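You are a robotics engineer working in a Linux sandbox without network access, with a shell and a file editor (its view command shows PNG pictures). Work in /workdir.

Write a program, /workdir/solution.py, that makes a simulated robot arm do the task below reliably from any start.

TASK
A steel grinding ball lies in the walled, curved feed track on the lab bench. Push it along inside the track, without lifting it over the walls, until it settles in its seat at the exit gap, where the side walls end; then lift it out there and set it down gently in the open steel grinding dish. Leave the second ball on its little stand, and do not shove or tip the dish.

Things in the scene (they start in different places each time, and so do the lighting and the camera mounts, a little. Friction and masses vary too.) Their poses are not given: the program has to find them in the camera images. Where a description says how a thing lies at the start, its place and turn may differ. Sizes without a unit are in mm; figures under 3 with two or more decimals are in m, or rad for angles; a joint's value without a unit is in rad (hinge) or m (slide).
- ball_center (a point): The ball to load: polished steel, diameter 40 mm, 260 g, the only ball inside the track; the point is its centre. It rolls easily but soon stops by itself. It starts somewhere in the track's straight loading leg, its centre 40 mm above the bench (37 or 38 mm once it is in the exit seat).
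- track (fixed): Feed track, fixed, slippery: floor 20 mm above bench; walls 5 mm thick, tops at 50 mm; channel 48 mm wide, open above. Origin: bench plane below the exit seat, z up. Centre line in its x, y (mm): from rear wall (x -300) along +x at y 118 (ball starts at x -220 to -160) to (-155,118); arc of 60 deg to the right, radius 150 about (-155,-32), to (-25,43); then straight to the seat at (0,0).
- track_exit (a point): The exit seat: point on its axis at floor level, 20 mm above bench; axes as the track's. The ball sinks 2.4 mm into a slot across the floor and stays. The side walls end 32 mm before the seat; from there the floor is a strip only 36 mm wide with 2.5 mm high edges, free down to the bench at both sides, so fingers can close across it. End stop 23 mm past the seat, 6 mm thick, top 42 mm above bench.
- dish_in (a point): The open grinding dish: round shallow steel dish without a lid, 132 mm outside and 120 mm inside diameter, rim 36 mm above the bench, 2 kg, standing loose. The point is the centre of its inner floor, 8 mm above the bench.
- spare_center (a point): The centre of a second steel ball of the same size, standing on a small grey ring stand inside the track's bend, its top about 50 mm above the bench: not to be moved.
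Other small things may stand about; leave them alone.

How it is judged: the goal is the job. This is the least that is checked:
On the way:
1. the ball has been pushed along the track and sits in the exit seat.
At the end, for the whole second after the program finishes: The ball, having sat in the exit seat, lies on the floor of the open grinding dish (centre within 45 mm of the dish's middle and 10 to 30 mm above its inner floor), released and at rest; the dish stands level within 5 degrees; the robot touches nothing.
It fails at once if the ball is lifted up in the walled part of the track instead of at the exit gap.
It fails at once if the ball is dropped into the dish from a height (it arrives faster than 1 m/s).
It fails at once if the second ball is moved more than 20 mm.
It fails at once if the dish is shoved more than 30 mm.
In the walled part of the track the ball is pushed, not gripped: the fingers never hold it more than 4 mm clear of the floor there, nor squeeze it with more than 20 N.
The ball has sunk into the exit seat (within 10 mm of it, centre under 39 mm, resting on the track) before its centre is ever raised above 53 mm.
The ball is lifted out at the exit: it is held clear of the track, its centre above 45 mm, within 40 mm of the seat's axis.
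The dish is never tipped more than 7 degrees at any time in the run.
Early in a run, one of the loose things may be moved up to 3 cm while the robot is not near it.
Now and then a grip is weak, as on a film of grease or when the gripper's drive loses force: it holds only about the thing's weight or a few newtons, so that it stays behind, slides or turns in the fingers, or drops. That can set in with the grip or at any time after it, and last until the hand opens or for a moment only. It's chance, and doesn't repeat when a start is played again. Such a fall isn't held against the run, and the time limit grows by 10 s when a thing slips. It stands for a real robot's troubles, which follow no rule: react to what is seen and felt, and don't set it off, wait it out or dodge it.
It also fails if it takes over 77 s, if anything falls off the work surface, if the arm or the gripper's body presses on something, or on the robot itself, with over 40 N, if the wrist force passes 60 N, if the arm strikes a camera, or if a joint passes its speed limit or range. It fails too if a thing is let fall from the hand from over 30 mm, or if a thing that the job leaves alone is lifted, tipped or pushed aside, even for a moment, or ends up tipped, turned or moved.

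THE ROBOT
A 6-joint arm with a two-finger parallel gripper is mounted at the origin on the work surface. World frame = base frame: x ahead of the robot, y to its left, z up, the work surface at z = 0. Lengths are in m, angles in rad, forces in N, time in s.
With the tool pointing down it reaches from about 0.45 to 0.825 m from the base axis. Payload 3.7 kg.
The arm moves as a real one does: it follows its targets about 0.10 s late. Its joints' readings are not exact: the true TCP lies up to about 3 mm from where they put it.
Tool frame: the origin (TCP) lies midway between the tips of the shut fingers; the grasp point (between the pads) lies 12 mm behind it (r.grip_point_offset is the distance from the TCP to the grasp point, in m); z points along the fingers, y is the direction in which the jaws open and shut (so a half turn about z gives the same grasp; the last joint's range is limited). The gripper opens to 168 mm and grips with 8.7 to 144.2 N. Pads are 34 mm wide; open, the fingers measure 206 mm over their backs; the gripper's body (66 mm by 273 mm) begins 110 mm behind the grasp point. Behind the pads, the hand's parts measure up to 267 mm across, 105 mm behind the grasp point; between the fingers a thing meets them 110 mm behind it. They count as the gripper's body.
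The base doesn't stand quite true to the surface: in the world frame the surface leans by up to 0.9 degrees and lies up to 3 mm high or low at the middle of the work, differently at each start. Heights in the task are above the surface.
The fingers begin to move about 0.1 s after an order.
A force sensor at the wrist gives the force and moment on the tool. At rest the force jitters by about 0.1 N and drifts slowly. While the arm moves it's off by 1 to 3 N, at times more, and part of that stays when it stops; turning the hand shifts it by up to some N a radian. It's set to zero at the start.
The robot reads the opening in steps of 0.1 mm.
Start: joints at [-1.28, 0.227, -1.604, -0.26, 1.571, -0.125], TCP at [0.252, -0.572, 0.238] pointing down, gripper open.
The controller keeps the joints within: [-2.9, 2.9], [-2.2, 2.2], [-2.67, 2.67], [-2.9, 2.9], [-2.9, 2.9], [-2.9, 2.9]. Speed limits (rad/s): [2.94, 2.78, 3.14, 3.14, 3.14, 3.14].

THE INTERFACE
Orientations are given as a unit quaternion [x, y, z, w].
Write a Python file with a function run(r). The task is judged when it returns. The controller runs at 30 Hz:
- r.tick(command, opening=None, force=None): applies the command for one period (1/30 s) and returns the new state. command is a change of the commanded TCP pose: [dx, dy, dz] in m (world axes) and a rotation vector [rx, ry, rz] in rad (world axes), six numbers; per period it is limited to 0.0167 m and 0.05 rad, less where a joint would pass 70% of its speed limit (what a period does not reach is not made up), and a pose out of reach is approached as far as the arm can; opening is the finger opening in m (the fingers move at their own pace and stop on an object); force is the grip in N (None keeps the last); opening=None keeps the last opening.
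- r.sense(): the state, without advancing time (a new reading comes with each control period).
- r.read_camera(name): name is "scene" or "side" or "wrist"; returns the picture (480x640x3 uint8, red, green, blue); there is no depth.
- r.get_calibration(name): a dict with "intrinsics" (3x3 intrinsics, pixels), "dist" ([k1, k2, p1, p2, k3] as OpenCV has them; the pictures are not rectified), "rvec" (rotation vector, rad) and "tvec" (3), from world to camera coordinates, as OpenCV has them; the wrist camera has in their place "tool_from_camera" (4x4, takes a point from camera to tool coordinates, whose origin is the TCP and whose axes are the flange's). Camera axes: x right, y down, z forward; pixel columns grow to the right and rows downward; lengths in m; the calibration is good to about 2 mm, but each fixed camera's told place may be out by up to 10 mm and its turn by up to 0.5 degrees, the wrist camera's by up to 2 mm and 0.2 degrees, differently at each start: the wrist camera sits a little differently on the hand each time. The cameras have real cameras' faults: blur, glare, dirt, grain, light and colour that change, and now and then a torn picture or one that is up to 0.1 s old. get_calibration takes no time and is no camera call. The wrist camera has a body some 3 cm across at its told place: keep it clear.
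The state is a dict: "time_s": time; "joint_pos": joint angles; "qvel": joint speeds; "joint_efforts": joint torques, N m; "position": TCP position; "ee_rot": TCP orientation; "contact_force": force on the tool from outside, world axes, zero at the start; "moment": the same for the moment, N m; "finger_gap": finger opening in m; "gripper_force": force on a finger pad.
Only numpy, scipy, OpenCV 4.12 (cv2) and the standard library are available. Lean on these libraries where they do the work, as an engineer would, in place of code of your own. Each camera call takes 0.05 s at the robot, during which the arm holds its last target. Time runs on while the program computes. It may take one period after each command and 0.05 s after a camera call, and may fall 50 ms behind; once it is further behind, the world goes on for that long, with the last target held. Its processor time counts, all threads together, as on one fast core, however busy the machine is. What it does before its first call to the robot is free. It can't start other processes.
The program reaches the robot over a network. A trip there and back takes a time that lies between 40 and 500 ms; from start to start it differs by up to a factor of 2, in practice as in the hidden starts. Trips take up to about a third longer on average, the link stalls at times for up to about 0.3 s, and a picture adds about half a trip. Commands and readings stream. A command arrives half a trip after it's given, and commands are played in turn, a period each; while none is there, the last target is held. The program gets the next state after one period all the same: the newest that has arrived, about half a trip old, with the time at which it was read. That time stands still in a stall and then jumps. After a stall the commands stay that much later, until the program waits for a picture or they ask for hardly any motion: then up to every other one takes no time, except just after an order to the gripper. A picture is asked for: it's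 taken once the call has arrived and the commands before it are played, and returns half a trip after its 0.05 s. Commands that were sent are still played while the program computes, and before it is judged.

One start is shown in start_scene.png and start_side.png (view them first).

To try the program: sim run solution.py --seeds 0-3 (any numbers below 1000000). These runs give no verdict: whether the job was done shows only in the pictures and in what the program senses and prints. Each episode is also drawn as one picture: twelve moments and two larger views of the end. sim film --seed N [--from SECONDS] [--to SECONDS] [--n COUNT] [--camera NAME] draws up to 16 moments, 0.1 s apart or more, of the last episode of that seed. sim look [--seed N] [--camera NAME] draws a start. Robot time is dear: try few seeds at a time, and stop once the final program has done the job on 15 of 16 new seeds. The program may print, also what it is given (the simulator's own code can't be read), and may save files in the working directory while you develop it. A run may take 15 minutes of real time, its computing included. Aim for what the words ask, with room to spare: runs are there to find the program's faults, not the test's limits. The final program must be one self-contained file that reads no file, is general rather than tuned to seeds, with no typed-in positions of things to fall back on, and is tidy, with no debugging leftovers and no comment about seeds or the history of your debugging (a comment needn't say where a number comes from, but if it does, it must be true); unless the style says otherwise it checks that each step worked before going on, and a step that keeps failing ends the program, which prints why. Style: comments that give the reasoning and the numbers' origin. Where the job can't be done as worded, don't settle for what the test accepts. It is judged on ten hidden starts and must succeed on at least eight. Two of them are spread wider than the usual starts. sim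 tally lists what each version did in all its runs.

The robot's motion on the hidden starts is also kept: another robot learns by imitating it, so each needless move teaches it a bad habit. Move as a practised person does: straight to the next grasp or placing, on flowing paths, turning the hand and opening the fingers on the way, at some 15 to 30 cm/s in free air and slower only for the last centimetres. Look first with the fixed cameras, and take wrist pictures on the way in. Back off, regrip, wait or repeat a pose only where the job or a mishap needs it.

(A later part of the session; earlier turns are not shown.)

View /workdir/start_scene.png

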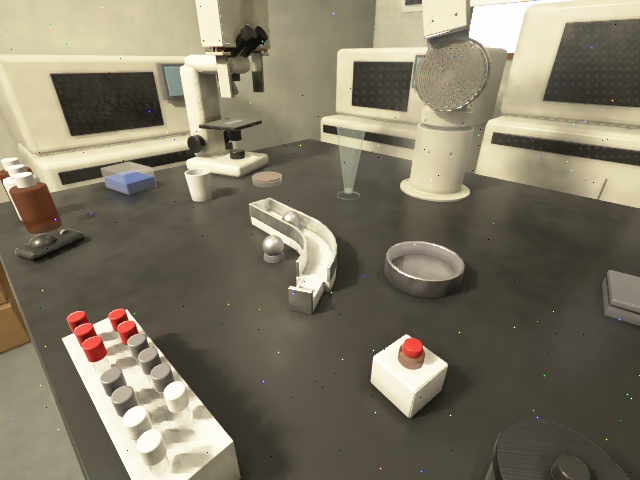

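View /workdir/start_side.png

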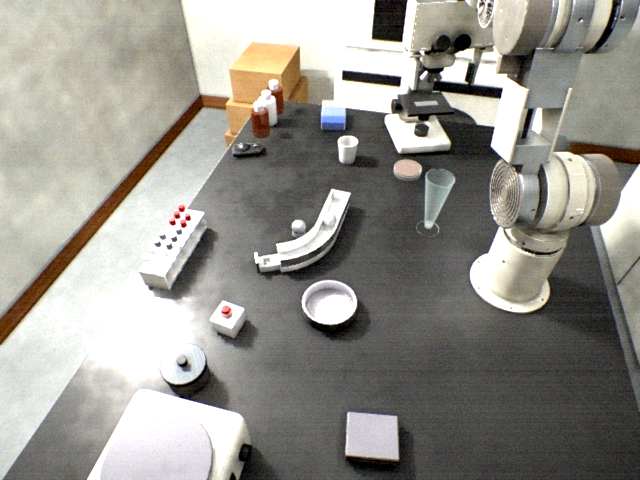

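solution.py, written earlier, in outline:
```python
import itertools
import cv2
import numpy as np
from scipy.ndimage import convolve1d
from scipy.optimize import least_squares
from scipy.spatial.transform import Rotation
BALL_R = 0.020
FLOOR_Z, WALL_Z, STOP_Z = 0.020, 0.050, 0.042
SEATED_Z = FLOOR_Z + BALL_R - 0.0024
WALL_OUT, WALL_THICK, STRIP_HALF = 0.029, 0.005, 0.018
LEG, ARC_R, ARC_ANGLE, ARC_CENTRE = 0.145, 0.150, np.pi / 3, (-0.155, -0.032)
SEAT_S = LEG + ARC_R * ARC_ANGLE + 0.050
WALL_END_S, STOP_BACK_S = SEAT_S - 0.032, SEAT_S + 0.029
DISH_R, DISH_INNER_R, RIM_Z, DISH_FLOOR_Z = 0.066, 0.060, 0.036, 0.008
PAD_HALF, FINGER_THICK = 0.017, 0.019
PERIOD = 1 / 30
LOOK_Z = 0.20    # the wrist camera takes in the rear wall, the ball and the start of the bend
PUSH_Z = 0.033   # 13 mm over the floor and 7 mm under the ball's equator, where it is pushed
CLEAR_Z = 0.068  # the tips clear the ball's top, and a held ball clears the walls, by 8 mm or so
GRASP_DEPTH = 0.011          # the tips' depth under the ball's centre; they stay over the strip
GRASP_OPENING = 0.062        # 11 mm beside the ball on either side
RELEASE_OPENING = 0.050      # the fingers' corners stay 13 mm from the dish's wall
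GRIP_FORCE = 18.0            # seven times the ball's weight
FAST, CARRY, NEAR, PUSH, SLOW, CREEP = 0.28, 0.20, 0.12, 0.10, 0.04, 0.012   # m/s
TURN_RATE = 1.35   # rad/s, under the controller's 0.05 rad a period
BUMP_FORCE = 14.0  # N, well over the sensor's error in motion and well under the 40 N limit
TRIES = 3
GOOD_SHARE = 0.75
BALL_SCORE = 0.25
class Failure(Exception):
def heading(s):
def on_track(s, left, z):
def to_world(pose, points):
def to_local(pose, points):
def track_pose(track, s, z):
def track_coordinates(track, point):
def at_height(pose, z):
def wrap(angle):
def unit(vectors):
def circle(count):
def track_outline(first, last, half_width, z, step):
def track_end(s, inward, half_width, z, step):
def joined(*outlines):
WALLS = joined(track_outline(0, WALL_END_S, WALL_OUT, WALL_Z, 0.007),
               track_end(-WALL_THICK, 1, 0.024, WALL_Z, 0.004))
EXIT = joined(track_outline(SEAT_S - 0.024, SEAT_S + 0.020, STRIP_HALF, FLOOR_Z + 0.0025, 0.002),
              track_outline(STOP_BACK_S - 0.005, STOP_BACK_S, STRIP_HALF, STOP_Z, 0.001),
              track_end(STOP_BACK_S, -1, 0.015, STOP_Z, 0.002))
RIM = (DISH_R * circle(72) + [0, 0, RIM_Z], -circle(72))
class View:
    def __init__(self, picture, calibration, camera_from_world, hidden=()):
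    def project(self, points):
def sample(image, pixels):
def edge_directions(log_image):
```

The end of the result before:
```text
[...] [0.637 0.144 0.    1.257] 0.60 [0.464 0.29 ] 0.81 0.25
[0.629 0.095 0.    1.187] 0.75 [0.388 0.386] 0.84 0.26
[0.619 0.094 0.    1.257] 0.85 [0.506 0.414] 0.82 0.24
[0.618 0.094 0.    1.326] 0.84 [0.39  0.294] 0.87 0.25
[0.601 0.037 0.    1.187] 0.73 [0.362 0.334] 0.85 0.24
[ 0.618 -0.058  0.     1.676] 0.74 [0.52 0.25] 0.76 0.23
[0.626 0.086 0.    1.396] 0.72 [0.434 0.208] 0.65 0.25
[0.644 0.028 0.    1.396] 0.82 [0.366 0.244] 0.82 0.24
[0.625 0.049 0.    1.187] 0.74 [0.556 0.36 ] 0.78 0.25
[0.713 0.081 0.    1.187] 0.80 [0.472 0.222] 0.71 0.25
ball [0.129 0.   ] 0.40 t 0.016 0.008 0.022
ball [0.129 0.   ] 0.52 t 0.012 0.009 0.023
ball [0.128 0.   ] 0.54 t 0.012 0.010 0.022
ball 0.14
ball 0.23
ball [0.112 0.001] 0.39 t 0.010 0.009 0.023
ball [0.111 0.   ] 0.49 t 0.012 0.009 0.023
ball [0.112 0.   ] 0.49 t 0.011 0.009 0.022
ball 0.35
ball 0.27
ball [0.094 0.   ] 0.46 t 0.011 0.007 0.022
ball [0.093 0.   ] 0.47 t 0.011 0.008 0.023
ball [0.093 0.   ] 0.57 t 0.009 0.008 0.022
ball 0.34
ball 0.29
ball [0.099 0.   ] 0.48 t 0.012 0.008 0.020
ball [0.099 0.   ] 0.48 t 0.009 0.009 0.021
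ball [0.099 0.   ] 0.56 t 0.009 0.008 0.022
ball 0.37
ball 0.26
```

```bash
cd /workdir; cat solution.py tail.py > dev.py; sim run dev.py --seeds 0
```

```text
seed 0: ran (16.93 s, 0.44 s of it while the program computed)
  peaks (forces smoothed over 0.04 s; joint_speed as a share of its limit): {'wrist_N': 28.09, 'joint_speed': 0.36}
  printed:
        search_outline [589.3, -80.6, 0.0, 1186.8] 0.81
        search_outline [432.0, 206.0, 0.0, 0.0] 0.84
    0.0 approach_track
    3.5 push_to_seat
        search_outline [606.3, -82.8, 0.0, 1160.6] 0.54
        fit_outline [606.0, -81.3, 4.2, 1165.3] 0.99
        best_ball [429.7, -192.8, 44.2] 0.50
        fit_outline [605.6, -79.8, 4.2, 1163.3] 0.65
        best_ball [604.8, -80.2, 41.8] 0.40
    8.4 grasp
    10.3 carry
    12.8 set_down
        search_outline [442.0, 210.0, 0.0, 0.0] 0.60
        fit_outline [442.8, 210.4, 0.6, -0.0] 0.87
    bump at [0.444 0.21  0.025]
        best_ball [443.8, 208.4, 28.6] 0.68
    the ball lies in the dish, 2 mm from its middle
    /workdir/d/r347917.pk
seed 0 drawn, picture: /workdir/pics/film_29_0.png
1 run
```

View /workdir/pics/film_29_0.png

```bash
cd /workdir; cat > lg.py <<'E'
import pickle,sys
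from solution import *
d=pickle.load(open(sys.argv[1],'rb'));t0,t1,st=map(float,sys.argv[2:5])
for q,op,s,ph in d['log'][::int(st)]:
    if t0<s['time_s']<t1:
        S,_=track_coordinates(d['track'],s['position']);c=track_pose(d['track'],S,0);l=to_local(c,s['position']);F=to_local(np.r_[0,0,0,c[3]],s['contact_force'])
        print('%.2f %-8s zc %.1f z %.1f s %.1f lat %.1f'%(s['time_s'],ph[:8],q[2]*1e3,s['position'][2]*1e3,S*1e3,l[1]*1e3),F.round(1),'gap %.1f gf %.1f'%(s['finger_gap']*1e3,s['gripper_force']),op if op is not None else '')
E
python3 lg.py d/r347917.pk 3.3 11 2;  python3 lg.py d/r347917.pk 12.5 16 1; python3 -c "
import pickle,cv2,numpy as np
d=pickle.load(open('d/r347917.pk','rb'));I=[s[1][...,::-1] for s in d['shots'][2:]]
cv2.imwrite('m.png',np.vstack([np.hstack(I[:2]),np.hstack(I[2:4])]))"
```

View /workdir/m.png

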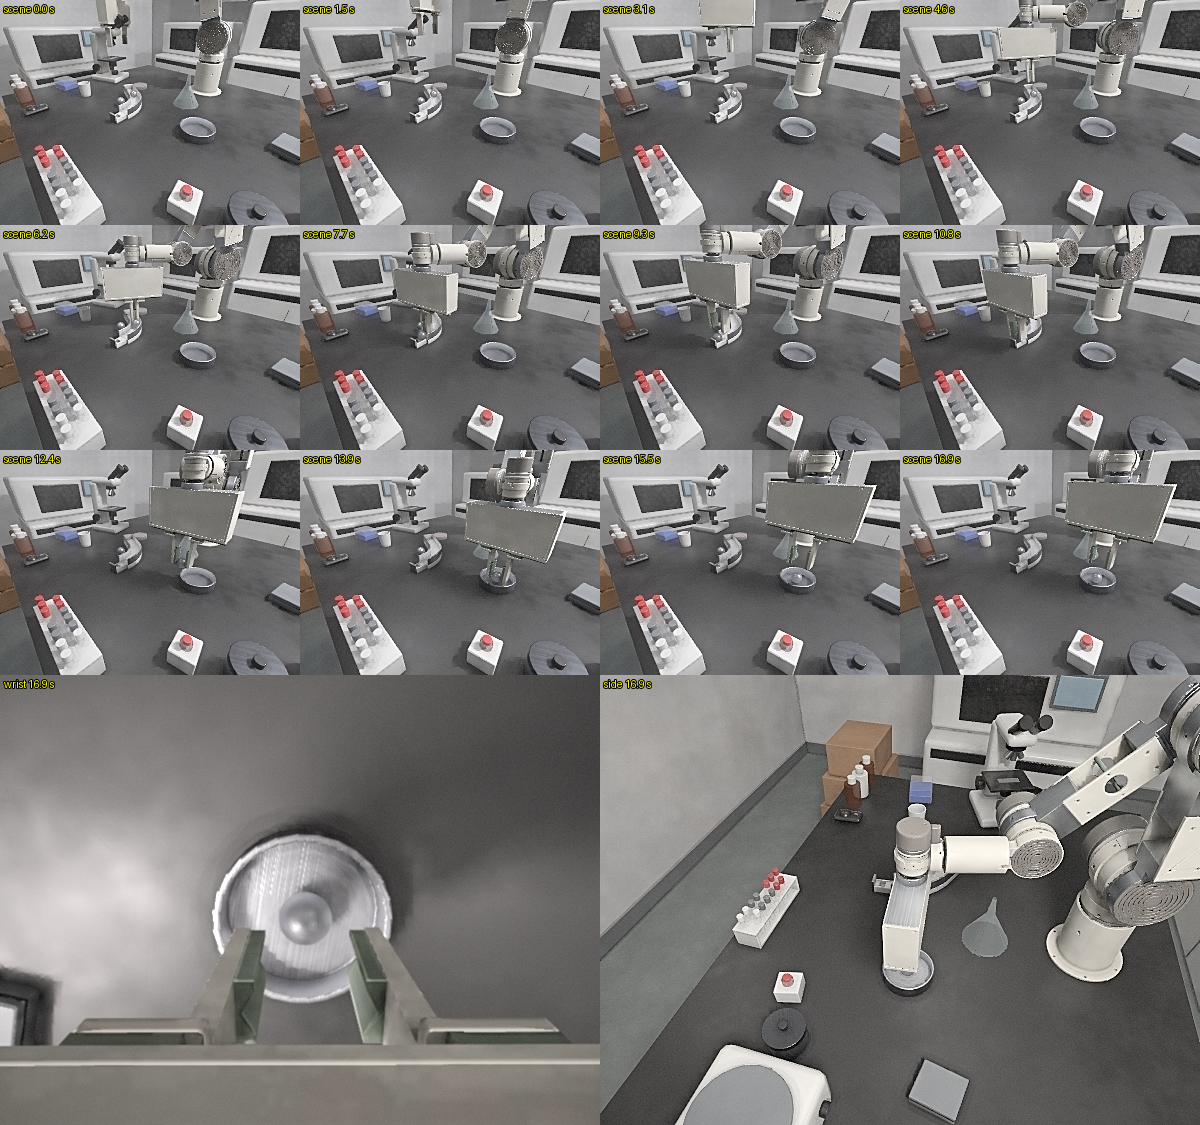

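```text
3.32 approach zc 201.6 z 214.7 s 0.0 lat 15.2 [-2.4 -1.3 -0.3] gap 0.4 gf 0.0 
3.38 approach zc 200.3 z 209.3 s 1.5 lat 12.1 [-1.1  0.2 -1.1] gap 0.4 gf 0.0 
3.45 approach zc 200.0 z 204.8 s 6.0 lat 9.8 [-0.6  0.3 -0. ] gap 0.4 gf 0.0 
3.52 push_to_ zc 200.0 z 202.0 s 9.0 lat 8.6 [ 0.2 -0.1 -1.6] gap 0.4 gf 0.0 
3.58 push_to_ zc 200.0 z 201.1 s 10.0 lat 7.9 [-0.8  0.3 -0.9] gap 0.4 gf 0.0 
3.86 push_to_ zc 199.9 z 201.2 s 9.5 lat 7.6 [-1.5  0.5 -0.3] gap 0.4 gf 0.0 
3.92 push_to_ zc 198.4 z 201.1 s 9.5 lat 7.6 [-1.4  0.6 -0.4] gap 0.4 gf 0.0 
3.99 push_to_ zc 192.9 z 201.1 s 9.5 lat 7.6 [-1.2  0.6 -0.1] gap 0.4 gf 0.0 
4.06 push_to_ zc 182.2 z 200.6 s 9.5 lat 7.3 [-2.   0.7  1.3] gap 0.4 gf 0.0 
4.12 push_to_ zc 167.5 z 198.0 s 11.0 lat 6.4 [-3.7  0.1  2.2] gap 0.4 gf 0.0 
4.19 push_to_ zc 151.4 z 190.9 s 14.5 lat 5.2 [-3.6 -0.5  2.9] gap 0.4 gf 0.0 
4.26 push_to_ zc 135.1 z 178.9 s 21.5 lat 4.0 [-3.3 -0.4  2.9] gap 0.4 gf 0.0 
4.33 push_to_ zc 119.0 z 163.3 s 30.5 lat 3.1 [-2.   1.3  0.9] gap 0.4 gf 0.0 
4.39 push_to_ zc 103.6 z 146.4 s 40.0 lat 2.3 [-0.7  1.9 -0.4] gap 0.4 gf 0.0 
4.46 push_to_ zc 90.6 z 129.6 s 49.5 lat 1.2 [-0.1 -0.3 -1.3] gap 0.4 gf 0.0 
4.53 push_to_ zc 81.1 z 113.3 s 59.0 lat 0.2 [ 0.4  0.  -1.1] gap 0.4 gf 0.0 
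4.59 push_to_ zc 74.4 z 98.1 s 67.0 lat -0.1 [-0.1 -0.4 -2.2] gap 0.4 gf 0.0 
4.66 push_to_ zc 68.9 z 85.3 s 72.5 lat 0.1 [-0.3 -0.5 -2.4] gap 0.4 gf 0.0 
4.72 push_to_ zc 63.6 z 76.1 s 75.5 lat 0.3 [-0.1  0.3 -1.8] gap 0.4 gf 0.0 
4.79 push_to_ zc 58.3 z 70.1 s 76.0 lat -0.0 [-1.2  0.6 -1.3] gap 0.4 gf 0.0 
4.86 push_to_ zc 52.9 z 65.8 s 76.0 lat -0.9 [-1.7 -0.2 -0.2] gap 0.4 gf 0.0 
4.92 push_to_ zc 47.6 z 61.4 s 75.5 lat -1.6 [-1.   0.1  0.6] gap 0.4 gf 0.0 
4.99 push_to_ zc 42.9 z 56.5 s 75.5 lat -1.8 [-1.2 -0.3  0.3] gap 0.4 gf 0.0 
5.06 push_to_ zc 39.4 z 51.2 s 75.5 lat -1.8 [-1.9 -0.  -0.4] gap 0.4 gf 0.0 
5.12 push_to_ zc 37.7 z 45.9 s 75.5 lat -1.6 [-2.   1.3 -0.9] gap 0.4 gf 0.0 
5.19 push_to_ zc 37.2 z 41.1 s 76.0 lat -1.0 [-3.1  0.4 -0.8] gap 0.4 gf 0.0 
5.26 push_to_ zc 37.2 z 37.8 s 77.5 lat -0.5 [-2.3  0.2 -1. ] gap 0.4 gf 0.0 
5.33 push_to_ zc 37.2 z 36.6 s 79.5 lat -0.5 [-1.6  0.6 -1.7] gap 0.4 gf 0.0 
5.39 push_to_ zc 37.2 z 37.0 s 82.0 lat -1.1 [-1.1  0.8 -0.5] gap 0.4 gf 0.0 
5.46 push_to_ zc 37.2 z 37.7 s 84.5 lat -1.7 [-2.   0.6  0.2] gap 0.4 gf 0.0 
5.53 push_to_ zc 37.2 z 38.2 s 88.0 lat -2.1 [-2.2  0.2  0.6] gap 0.4 gf 0.0 
5.59 push_to_ zc 37.2 z 38.3 s 92.0 lat -2.1 [-2.   1.1  0.4] gap 0.4 gf 0.0 
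5.66 push_to_ zc 37.2 z 38.2 s 97.0 lat -2.0 [-1.9  0.4  0.6] gap 0.4 gf 0.3 
5.72 push_to_ zc 37.2 z 38.1 s 103.0 lat -1.9 [-2.6 -0.7  1.1] gap 0.4 gf 0.3 
5.79 push_to_ zc 37.2 z 37.9 s 110.0 lat -1.8 [-2.9 -0.1  0.8] gap 0.4 gf 0.3 
5.86 push_to_ zc 37.2 z 37.8 s 117.0 lat -1.7 [-2.3  0.   0.4] gap 0.4 gf 0.3 
5.92 push_to_ zc 37.2 z 37.8 s 123.5 lat -1.7 [-1.9 -0.3  1.4] gap 0.4 gf 0.3 
5.99 push_to_ zc 37.2 z 37.8 s 130.5 lat -1.7 [-1.2 -0.1  0.9] gap 0.4 gf 0.3 
6.06 push_to_ zc 37.2 z 37.8 s 137.0 lat -1.6 [-1.7  0.   0.4] gap 0.4 gf 0.3 
6.12 push_to_ zc 37.2 z 37.8 s 143.5 lat -1.5 [-1.7  0.8  0.4] gap 0.4 gf 0.3 
6.19 push_to_ zc 37.2 z 37.8 s 150.0 lat -1.3 [-2.7  0.6  0.6] gap 0.4 gf 0.3 
6.26 push_to_ zc 37.2 z 38.0 s 157.0 lat -1.4 [-3.4  1.3  0.6] gap 0.4 gf 0.3 
6.33 push_to_ zc 37.2 z 38.2 s 163.5 lat -1.7 [-2.5  1.   1.6] gap 0.4 gf 0.2 
6.39 push_to_ zc 37.2 z 38.2 s 170.5 lat -1.8 [-2.1  0.4  0.2] gap 0.4 gf 0.2 
6.46 push_to_ zc 37.2 z 38.2 s 177.0 lat -1.7 [-2.1  0.5 -0.2] gap 0.4 gf 0.2 
6.53 push_to_ zc 37.2 z 38.2 s 184.0 lat -1.7 [-3.2  0.4  0.3] gap 0.4 gf 0.3 
6.59 push_to_ zc 37.2 z 38.2 s 190.5 lat -1.7 [-2.4  0.5 -0.4] gap 0.4 gf 0.2 
6.66 push_to_ zc 37.2 z 38.2 s 197.5 lat -1.7 [-0.7 -0.6  0.3] gap 0.4 gf 0.3 
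6.72 push_to_ zc 37.2 z 38.1 s 204.0 lat -1.7 [-1.6 -0.2  0.8] gap 0.4 gf 0.2 
6.79 push_to_ zc 37.2 z 38.1 s 211.0 lat -1.7 [-2.6 -0.   0.1] gap 0.4 gf 0.3 
6.86 push_to_ zc 37.2 z 38.1 s 217.5 lat -1.7 [-1.6 -0.4  1.3] gap 0.4 gf 0.3 
6.92 push_to_ zc 37.2 z 38.1 s 224.5 lat -1.7 [-2.7  1.   1.5] gap 0.4 gf 0.3 
6.99 push_to_ zc 37.2 z 38.1 s 231.0 lat -1.7 [-1.5  0.1  0.6] gap 0.4 gf 0.2 
7.06 push_to_ zc 37.2 z 38.1 s 238.0 lat -1.6 [-2.2  0.4  1. ] gap 0.4 gf 0.2 
7.12 push_to_ zc 37.2 z 38.1 s 244.5 lat -1.6 [-1.8  1.   1.4] gap 0.4 gf 0.2 
7.19 push_to_ zc 37.2 z 38.1 s 251.5 lat -1.6 [-1.9  0.5  1.4] gap 0.4 gf 0.3 
7.26 push_to_ zc 37.2 z 38.1 s 258.0 lat -1.5 [-1.6  0.8 -0.1] gap 0.4 gf 0.3 
7.33 push_to_ zc 37.2 z 38.1 s 265.0 lat -1.5 [-1.   0.1  0.3] gap 0.4 gf 0.3 
7.39 push_to_ zc 37.2 z 38.0 s 271.5 lat -1.5 [-1.7  0.5  1.9] gap 0.4 gf 0.2 
7.46 push_to_ zc 37.2 z 38.0 s 278.0 lat -1.4 [-1.1  1.   0.4] gap 0.4 gf 0.2 
7.53 push_to_ zc 37.2 z 37.9 s 284.0 lat -1.2 [-0.5  0.5  0.4] gap 0.4 gf 0.2 
7.59 push_to_ zc 37.2 z 37.7 s 288.5 lat -1.0 [-0.7  0.1 -0.1] gap 0.4 gf 0.2 
7.66 push_to_ zc 37.2 z 37.6 s 292.0 lat -0.9 [-1.4 -0.2  0.2] gap 0.4 gf 0.2 
7.72 push_to_ zc 37.2 z 37.6 s 295.0 lat -0.9 [-1.7  0.5 -0.3] gap 0.4 gf 0.2 
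7.79 push_to_ zc 37.2 z 37.8 s 298.0 lat -1.1 [-1.4  0.6  0.4] gap 0.4 gf 0.2 
7.86 push_to_ zc 37.2 z 37.9 s 300.5 lat -1.4 [-0.9 -0.1  1.2] gap 0.4 gf 0.2 
7.92 push_to_ zc 37.2 z 38.0 s 303.5 lat -1.6 [-1.4  0.6  1. ] gap 0.4 gf 0.2 
7.99 push_to_ zc 37.2 z 37.9 s 306.0 lat -1.8 [-2.1 -0.6  0.2] gap 0.4 gf 0.2 
8.06 push_to_ zc 37.2 z 37.8 s 308.5 lat -1.9 [-0.6  0.1 -0.3] gap 0.4 gf 0.0 
8.12 push_to_ zc 37.2 z 37.6 s 311.0 lat -1.9 [-0.8 -0.   0.2] gap 0.4 gf 0.0 
8.19 push_to_ zc 37.2 z 37.5 s 312.5 lat -1.9 [-0.5  0.1  0. ] gap 0.4 gf 0.0 
8.42 grasp    zc 37.2 z 37.4 s 313.0 lat -1.9 [-1.2 -0.2  0.2] gap 0.4 gf 0.0 
8.48 grasp    zc 37.4 z 37.4 s 313.0 lat -1.9 [-1.2 -0.3  0.2] gap 0.4 gf 0.0 
8.55 grasp    zc 39.0 z 37.4 s 313.0 lat -1.9 [-1.3 -0.2  0.1] gap 0.4 gf 0.0 
8.62 grasp    zc 43.0 z 37.4 s 313.0 lat -1.9 [-1.2 -0.6 -0. ] gap 0.4 gf 0.0 
8.68 grasp    zc 49.4 z 37.7 s 312.5 lat -1.7 [-1.1 -0.5 -1. ] gap 0.4 gf 0.0 
8.75 grasp    zc 57.1 z 39.6 s 312.0 lat -1.5 [-0.4 -0.  -1.5] gap 0.4 gf 0.0 
8.82 grasp    zc 64.1 z 44.4 s 312.0 lat -1.4 [-1.2  0.2 -2.7] gap 0.4 gf 0.0 
8.88 grasp    zc 69.1 z 52.2 s 312.5 lat -1.6 [-1.4  0.  -1.4] gap 0.4 gf 0.0 
8.95 grasp    zc 71.5 z 61.2 s 314.0 lat -2.2 [-3.3 -1.  -0.2] gap 1.6 gf 0.0 
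9.02 grasp    zc 72.2 z 69.2 s 316.0 lat -2.8 [-2.2 -0.5  1.8] gap 8.9 gf 0.0 
9.08 grasp    zc 72.2 z 74.4 s 319.5 lat -3.0 [-2.6 -0.9  2.5] gap 18.6 gf 0.0 
9.15 grasp    zc 72.2 z 76.2 s 324.0 lat -2.8 [-1.  -0.3  1.8] gap 28.9 gf 0.0 
9.22 grasp    zc 72.1 z 75.1 s 328.5 lat -2.1 [-1.6 -1.   0.2] gap 39.2 gf 0.0 
9.28 grasp    zc 71.0 z 72.8 s 332.5 lat -1.3 [-1.  -0.4 -0.2] gap 49.6 gf 0.0 
9.35 grasp    zc 67.7 z 71.2 s 337.5 lat -0.6 [-0.5 -0.1 -0.8] gap 58.4 gf 0.0 
9.42 grasp    zc 61.9 z 70.4 s 342.5 lat -0.4 [-0.8 -0.3  0.5] gap 61.2 gf 0.0 
9.48 grasp    zc 54.6 z 69.0 s 346.5 lat -0.3 [-0.5 -0.4  1.2] gap 61.8 gf 0.0 
9.55 grasp    zc 47.5 z 65.4 s 349.5 lat -0.3 [ 0.1 -0.3  1.1] gap 62.0 gf 0.0 
9.62 grasp    zc 41.5 z 59.5 s 350.5 lat -0.5 [ 0.8 -0.4  1.6] gap 62.0 gf 0.0 
9.68 grasp    zc 36.9 z 52.1 s 351.0 lat -0.5 [-0.1 -0.9  0.6] gap 62.0 gf 0.0 
9.75 grasp    zc 33.6 z 44.3 s 350.0 lat -0.2 [-1.  -0.7 -0.9] gap 62.0 gf 0.0 
9.82 grasp    zc 31.7 z 38.1 s 349.0 lat 0.1 [-0.8 -0.2 -1.4] gap 62.0 gf 0.0 
9.88 grasp    zc 30.9 z 34.1 s 349.0 lat 0.1 [-1.4 -0.4 -1. ] gap 62.0 gf 0.0 
9.95 grasp    zc 30.8 z 31.9 s 349.5 lat -0.0 [-1.2 -0.2 -0.6] gap 62.0 gf 0.0 
10.02 grasp    zc 30.8 z 31.2 s 350.0 lat -0.2 [-1.4 -0.3 -0.6] gap 62.0 gf 0.0 
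10.08 grasp    zc 30.8 z 31.4 s 350.0 lat -0.3 [-0.7 -0.2  0.5] gap 62.0 gf 0.0 
10.15 grasp    zc 30.8 z 31.5 s 350.5 lat -0.4 [-0.9 -0.1  0.1] gap 60.9 gf 0.0 
10.22 grasp    zc 30.8 z 31.5 s 350.5 lat -0.4 [-1.  -0.2  0.1] gap 53.5 gf 0.0 
10.28 grasp    zc 30.8 z 31.5 s 350.5 lat -0.4 [-0.9 -0.2  0.1] gap 43.9 gf 0.0 
10.35 grasp    zc 30.8 z 31.5 s 350.5 lat -0.4 [-0.8 -0.2  0.4] gap 39.1 gf 18.0 
10.42 carry    zc 30.9 z 31.5 s 350.5 lat -0.4 [-1.  -0.3  0.7] gap 39.1 gf 18.0 
10.48 carry    zc 31.6 z 31.5 s 350.5 lat -0.4 [-0.8 -0.3  0.7] gap 39.1 gf 18.0 
10.55 carry    zc 34.3 z 31.5 s 350.5 lat -0.4 [-0.8 -0.3  0.4] gap 39.1 gf 18.0 
10.62 carry    zc 39.6 z 31.7 s 350.5 lat -0.4 [-0.3 -0.5 -1.7] gap 39.1 gf 18.0 
10.68 carry    zc 46.9 z 32.4 s 349.5 lat -0.1 [-0.3 -0.5 -2.7] gap 39.1 gf 18.0 
10.75 carry    zc 54.8 z 34.9 s 348.0 lat 0.3 [-1.7 -0.7 -4.1] gap 39.1 gf 18.0 
10.82 carry    zc 62.2 z 40.8 s 348.0 lat 0.4 [-2.  -1.1 -4.5] gap 39.1 gf 18.0 
10.88 carry    zc 67.9 z 49.7 s 349.0 lat 0.0 [-0.9 -0.6 -2.4] gap 39.1 gf 18.0 
10.95 carry    zc 71.0 z 59.1 s 349.5 lat -0.3 [ 0.5 -1.8 -1.9] gap 39.1 gf 18.0 
12.52 carry    zc 72.2 z 73.0 s 276.5 lat 270.7 [-0.9  1.4 -2.8] gap 39.1 gf 18.0 
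12.55 carry    zc 72.2 z 73.0 s 275.5 lat 277.2 [-0.9  1.2 -1.7] gap 39.1 gf 18.0 
12.58 carry    zc 72.2 z 73.0 s 275.0 lat 283.5 [-0.8  0.9 -2.8] gap 39.1 gf 18.0 
12.62 carry    zc 72.2 z 73.0 s 274.5 lat 289.7 [-1.6  1.4 -1.7] gap 39.1 gf 18.0 
12.65 carry    zc 72.2 z 73.0 s 274.0 lat 295.6 [-1.1  1.5 -2.2] gap 39.1 gf 18.0 
12.68 carry    zc 72.2 z 73.0 s 273.5 lat 300.8 [-2.2  1.2 -2.7] gap 39.1 gf 18.0 
12.72 carry    zc 72.2 z 73.1 s 273.5 lat 305.3 [-2.2  1.8 -2.8] gap 39.1 gf 18.0 
12.75 carry    zc 72.2 z 73.1 s 273.0 lat 308.8 [-2.4  2.5 -1.8] gap 39.1 gf 18.0 
12.78 set_down zc 72.2 z 73.1 s 273.0 lat 311.2 [-1.7  2.8 -2.2] gap 39.1 gf 18.0 
12.82 set_down zc 72.2 z 73.1 s 273.0 lat 312.6 [-1.3  1.9 -2.7] gap 39.1 gf 18.0 
12.85 set_down zc 72.2 z 73.1 s 273.0 lat 313.2 [-1.2  1.4 -2.5] gap 39.1 gf 18.0 
13.05 set_down zc 72.2 z 73.1 s 273.0 lat 312.1 [-0.8 -0.5 -2.4] gap 39.1 gf 18.0 
13.08 set_down zc 72.2 z 73.0 s 273.0 lat 312.0 [-0.5 -0.4 -2.3] gap 39.1 gf 18.0 
13.12 set_down zc 72.0 z 72.9 s 273.0 lat 311.9 [-0.7 -0.2 -2.4] gap 39.1 gf 18.0 
13.15 set_down zc 71.5 z 72.9 s 273.0 lat 311.9 [-0.7 -0.2 -2.4] gap 39.1 gf 18.0 
13.18 set_down zc 70.6 z 72.8 s 273.0 lat 311.9 [-0.8 -0.  -2.4] gap 39.1 gf 18.0 
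13.22 set_down zc 69.2 z 72.8 s 273.0 lat 311.9 [-0.9 -0.2 -2.2] gap 39.1 gf 18.0 
13.25 set_down zc 67.3 z 72.7 s 273.0 lat 311.9 [-0.9 -0.1 -2.2] gap 39.1 gf 18.0 
13.28 set_down zc 64.8 z 72.5 s 273.0 lat 311.9 [-1.2 -0.3 -2.1] gap 39.1 gf 18.0 
13.32 set_down zc 61.9 z 72.1 s 273.0 lat 311.9 [-1.7 -0.5 -1.9] gap 39.1 gf 18.0 
13.35 set_down zc 58.8 z 71.5 s 273.5 lat 311.9 [-1.8 -0.4 -1.4] gap 39.1 gf 18.0 
13.38 set_down zc 55.7 z 70.5 s 273.5 lat 312.0 [-1.8 -0.2 -1.5] gap 39.1 gf 18.0 
13.42 set_down zc 52.7 z 69.0 s 274.0 lat 312.1 [-1.2  0.5 -0.7] gap 39.1 gf 18.0 
13.45 set_down zc 49.8 z 66.8 s 274.5 lat 312.3 [-1.1  0.9  0.1] gap 39.1 gf 18.0 
13.48 set_down zc 47.0 z 64.0 s 275.0 lat 312.5 [-1.4  0.8 -1. ] gap 39.1 gf 18.0 
13.52 set_down zc 44.3 z 60.7 s 275.5 lat 312.7 [-0.7  1.3 -1.5] gap 39.1 gf 18.0 
13.55 set_down zc 41.6 z 57.0 s 276.0 lat 312.8 [-0.3  0.8 -2.2] gap 39.1 gf 18.0 
13.58 set_down zc 39.0 z 53.2 s 276.0 lat 313.0 [-0.3 -0.2 -2.8] gap 39.1 gf 18.0 
13.62 set_down zc 36.6 z 49.5 s 276.0 lat 313.0 [-0.8  0.5 -4. ] gap 39.1 gf 18.0 
13.65 set_down zc 34.3 z 46.2 s 276.0 lat 313.1 [-1.8 -0.1 -4.2] gap 39.1 gf 18.0 
13.68 set_down zc 32.3 z 43.4 s 276.5 lat 313.1 [-0.2 -0.1 -3.1] gap 39.1 gf 18.0 
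13.72 set_down zc 30.4 z 40.9 s 276.5 lat 313.1 [-0.7  0.5 -3.1] gap 39.1 gf 18.0 
13.75 set_down zc 28.8 z 38.6 s 276.5 lat 313.1 [-0.5  0.2 -2.5] gap 39.1 gf 18.0 
13.78 set_down zc 27.3 z 36.2 s 276.5 lat 313.1 [-0.8 -0.2 -2.2] gap 39.1 gf 18.0 
13.82 set_down zc 26.0 z 34.1 s 276.5 lat 313.1 [-1.4 -0.5 -2.9] gap 39.1 gf 18.0 
13.85 set_down zc 24.7 z 32.0 s 276.5 lat 313.2 [-1.4  0.1 -2.5] gap 39.1 gf 18.0 
13.88 set_down zc 23.6 z 30.2 s 276.5 lat 313.2 [-1.7 -0.  -3. ] gap 39.1 gf 18.0 
13.92 set_down zc 22.6 z 28.6 s 276.5 lat 313.2 [-1.8 -0.2 -3. ] gap 39.1 gf 18.0 
13.95 set_down zc 21.8 z 27.3 s 276.5 lat 313.3 [-2.1  0.2 -2.6] gap 39.1 gf 18.0 
13.98 set_down zc 21.1 z 26.1 s 276.5 lat 313.4 [-1.6  0.4 -1.8] gap 39.1 gf 18.0 
14.02 set_down zc 20.6 z 25.1 s 276.5 lat 313.4 [-2.8  0.3  1. ] gap 39.1 gf 18.0 
14.05 set_down zc 20.1 z 24.7 s 277.0 lat 313.3 [-4.8 -0.4 19.5] gap 39.1 gf 18.0 
14.08 set_down zc 24.7 z 24.5 s 277.0 lat 313.2 [-5.5 -1.  22.6] gap 39.1 gf 18.0 
14.12 set_down zc 24.5 z 24.3 s 277.5 lat 313.1 [-5.1 -1.5 25.2] gap 39.1 gf 18.0 
14.15 set_down zc 24.5 z 24.1 s 277.5 lat 313.0 [-4.9 -1.4 27.6] gap 39.1 gf 18.0 0.05
14.18 set_down zc 24.5 z 23.9 s 277.5 lat 313.0 [-3.9 -1.7 30.1] gap 39.1 gf 18.0 
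14.22 set_down zc 24.5 z 24.0 s 277.5 lat 313.0 [-2.4 -0.1 18.6] gap 39.1 gf 18.0 
14.25 set_down zc 24.5 z 24.3 s 277.5 lat 313.0 [-1.1  0.8  4.6] gap 39.1 gf 18.0 
14.28 set_down zc 24.5 z 24.7 s 277.0 lat 313.0 [-1.  -0.2 -1.8] gap 39.1 gf 18.0 
14.32 set_down zc 24.5 z 24.9 s 277.0 lat 313.0 [-1.8  0.  -0.1] gap 40.3 gf 0.0 
14.35 set_down zc 24.5 z 25.1 s 277.0 lat 312.9 [-1.2  0.   0.1] gap 43.4 gf 0.0 
14.38 set_down zc 24.5 z 25.2 s 277.0 lat 312.9 [-1.  -0.1  0.2] gap 46.7 gf 0.0 
14.42 set_down zc 24.5 z 25.2 s 277.0 lat 312.9 [-1.   0.  -0.1] gap 48.4 gf 0.0 
14.45 set_down zc 24.6 z 25.1 s 277.0 lat 312.8 [-1.1 -0.  -0.2] gap 49.2 gf 0.0 
14.48 set_down zc 24.9 z 25.1 s 277.0 lat 312.8 [-1.1 -0.  -0.1] gap 49.6 gf 0.0 
14.52 set_down zc 25.8 z 25.1 s 277.0 lat 312.8 [-1.1  0.  -0. ] gap 49.7 gf 0.0 
14.55 set_down zc 27.6 z 25.1 s 277.0 lat 312.8 [-1.  -0.1  0. ] gap 49.9 gf 0.0 
14.58 set_down zc 30.3 z 25.1 s 277.0 lat 312.8 [-0.8 -0.  -0. ] gap 50.0 gf 0.0 
14.62 set_down zc 34.2 z 25.0 s 277.0 lat 312.7 [-0.9 -0.3 -0.2] gap 50.0 gf 0.0 
14.65 set_down zc 39.2 z 24.9 s 277.0 lat 312.7 [-1.  -0.2 -0.8] gap 50.0 gf 0.0 
14.68 set_down zc 44.9 z 25.2 s 277.0 lat 312.7 [-0.9  0.1 -1.5] gap 50.0 gf 0.0 
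14.72 set_down zc 51.2 z 26.2 s 276.5 lat 312.7 [-1.2 -0.3 -2.3] gap 50.0 gf 0.0 
14.75 set_down zc 57.8 z 28.1 s 276.5 lat 312.7 [-1.3 -0.3 -2.7] gap 50.0 gf 0.0 
14.78 set_down zc 64.4 z 31.2 s 276.0 lat 312.6 [-1.1  0.  -2. ] gap 50.0 gf 0.0 
14.82 set_down zc 70.7 z 35.6 s 276.0 lat 312.6 [-1.7  0.5 -2. ] gap 50.0 gf 0.0 
14.85 set_down zc 76.3 z 41.1 s 276.0 lat 312.6 [-1.9  0.3 -3.1] gap 50.0 gf 0.0 
14.88 set_down zc 81.2 z 47.6 s 276.5 lat 312.6 [-2.1 -1.1 -2.7] gap 50.0 gf 0.0 
14.92 set_down zc 85.0 z 54.8 s 276.5 lat 312.6 [-1.7 -0.9 -1.8] gap 50.0 gf 0.0 
14.95 set_down zc 87.6 z 62.4 s 277.0 lat 312.6 [-1.7 -0.3 -0.2] gap 50.0 gf 0.0 
14.98 set_down zc 89.3 z 69.8 s 277.0 lat 312.6 [-1.8  0.5  0.1] gap 50.0 gf 0.0 
15.02 set_down zc 90.2 z 76.7 s 277.5 lat 312.6 [-1.8 -0.9  0.4] gap 50.0 gf 0.0 
15.05 set_down zc 90.5 z 82.8 s 277.5 lat 312.6 [-1.7 -0.6  3.2] gap 50.0 gf 0.0 
15.08 set_down zc 90.6 z 87.7 s 278.0 lat 312.6 [-1.2  0.9  2.9] gap 50.0 gf 0.0 
15.12 set_down zc 90.6 z 91.3 s 278.0 lat 312.6 [-0.8  0.3  3.2] gap 50.0 gf 0.0 
15.15 set_down zc 90.6 z 93.5 s 278.0 lat 312.6 [-1.3  0.6  2.8] gap 50.0 gf 0.0 
15.18 set_down zc 90.6 z 94.4 s 278.0 lat 312.6 [-0.8  0.2  2.5] gap 50.0 gf 0.0 
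15.22 set_down zc 90.6 z 94.1 s 278.0 lat 312.6 [-0.6 -0.1  1.2] gap 50.0 gf 0.0 
15.25 set_down zc 90.6 z 93.2 s 277.5 lat 312.6 [-0.9  0.2  0.1] gap 50.0 gf 0.0 
15.28 set_down zc 90.6 z 92.1 s 277.5 lat 312.7 [-1.   0.  -0.3] gap 50.0 gf 0.0 
15.32 set_down zc 90.6 z 91.1 s 277.0 lat 312.7 [-1.3 -0.2 -0.7] gap 50.0 gf 0.0 
15.35 set_down zc 90.6 z 90.3 s 277.0 lat 312.7 [-1.  -0.4 -1. ] gap 50.0 gf 0.0 
15.38 set_down zc 90.6 z 89.8 s 277.0 lat 312.7 [-1.2 -0.4 -0.7] gap 50.0 gf 0.0
```

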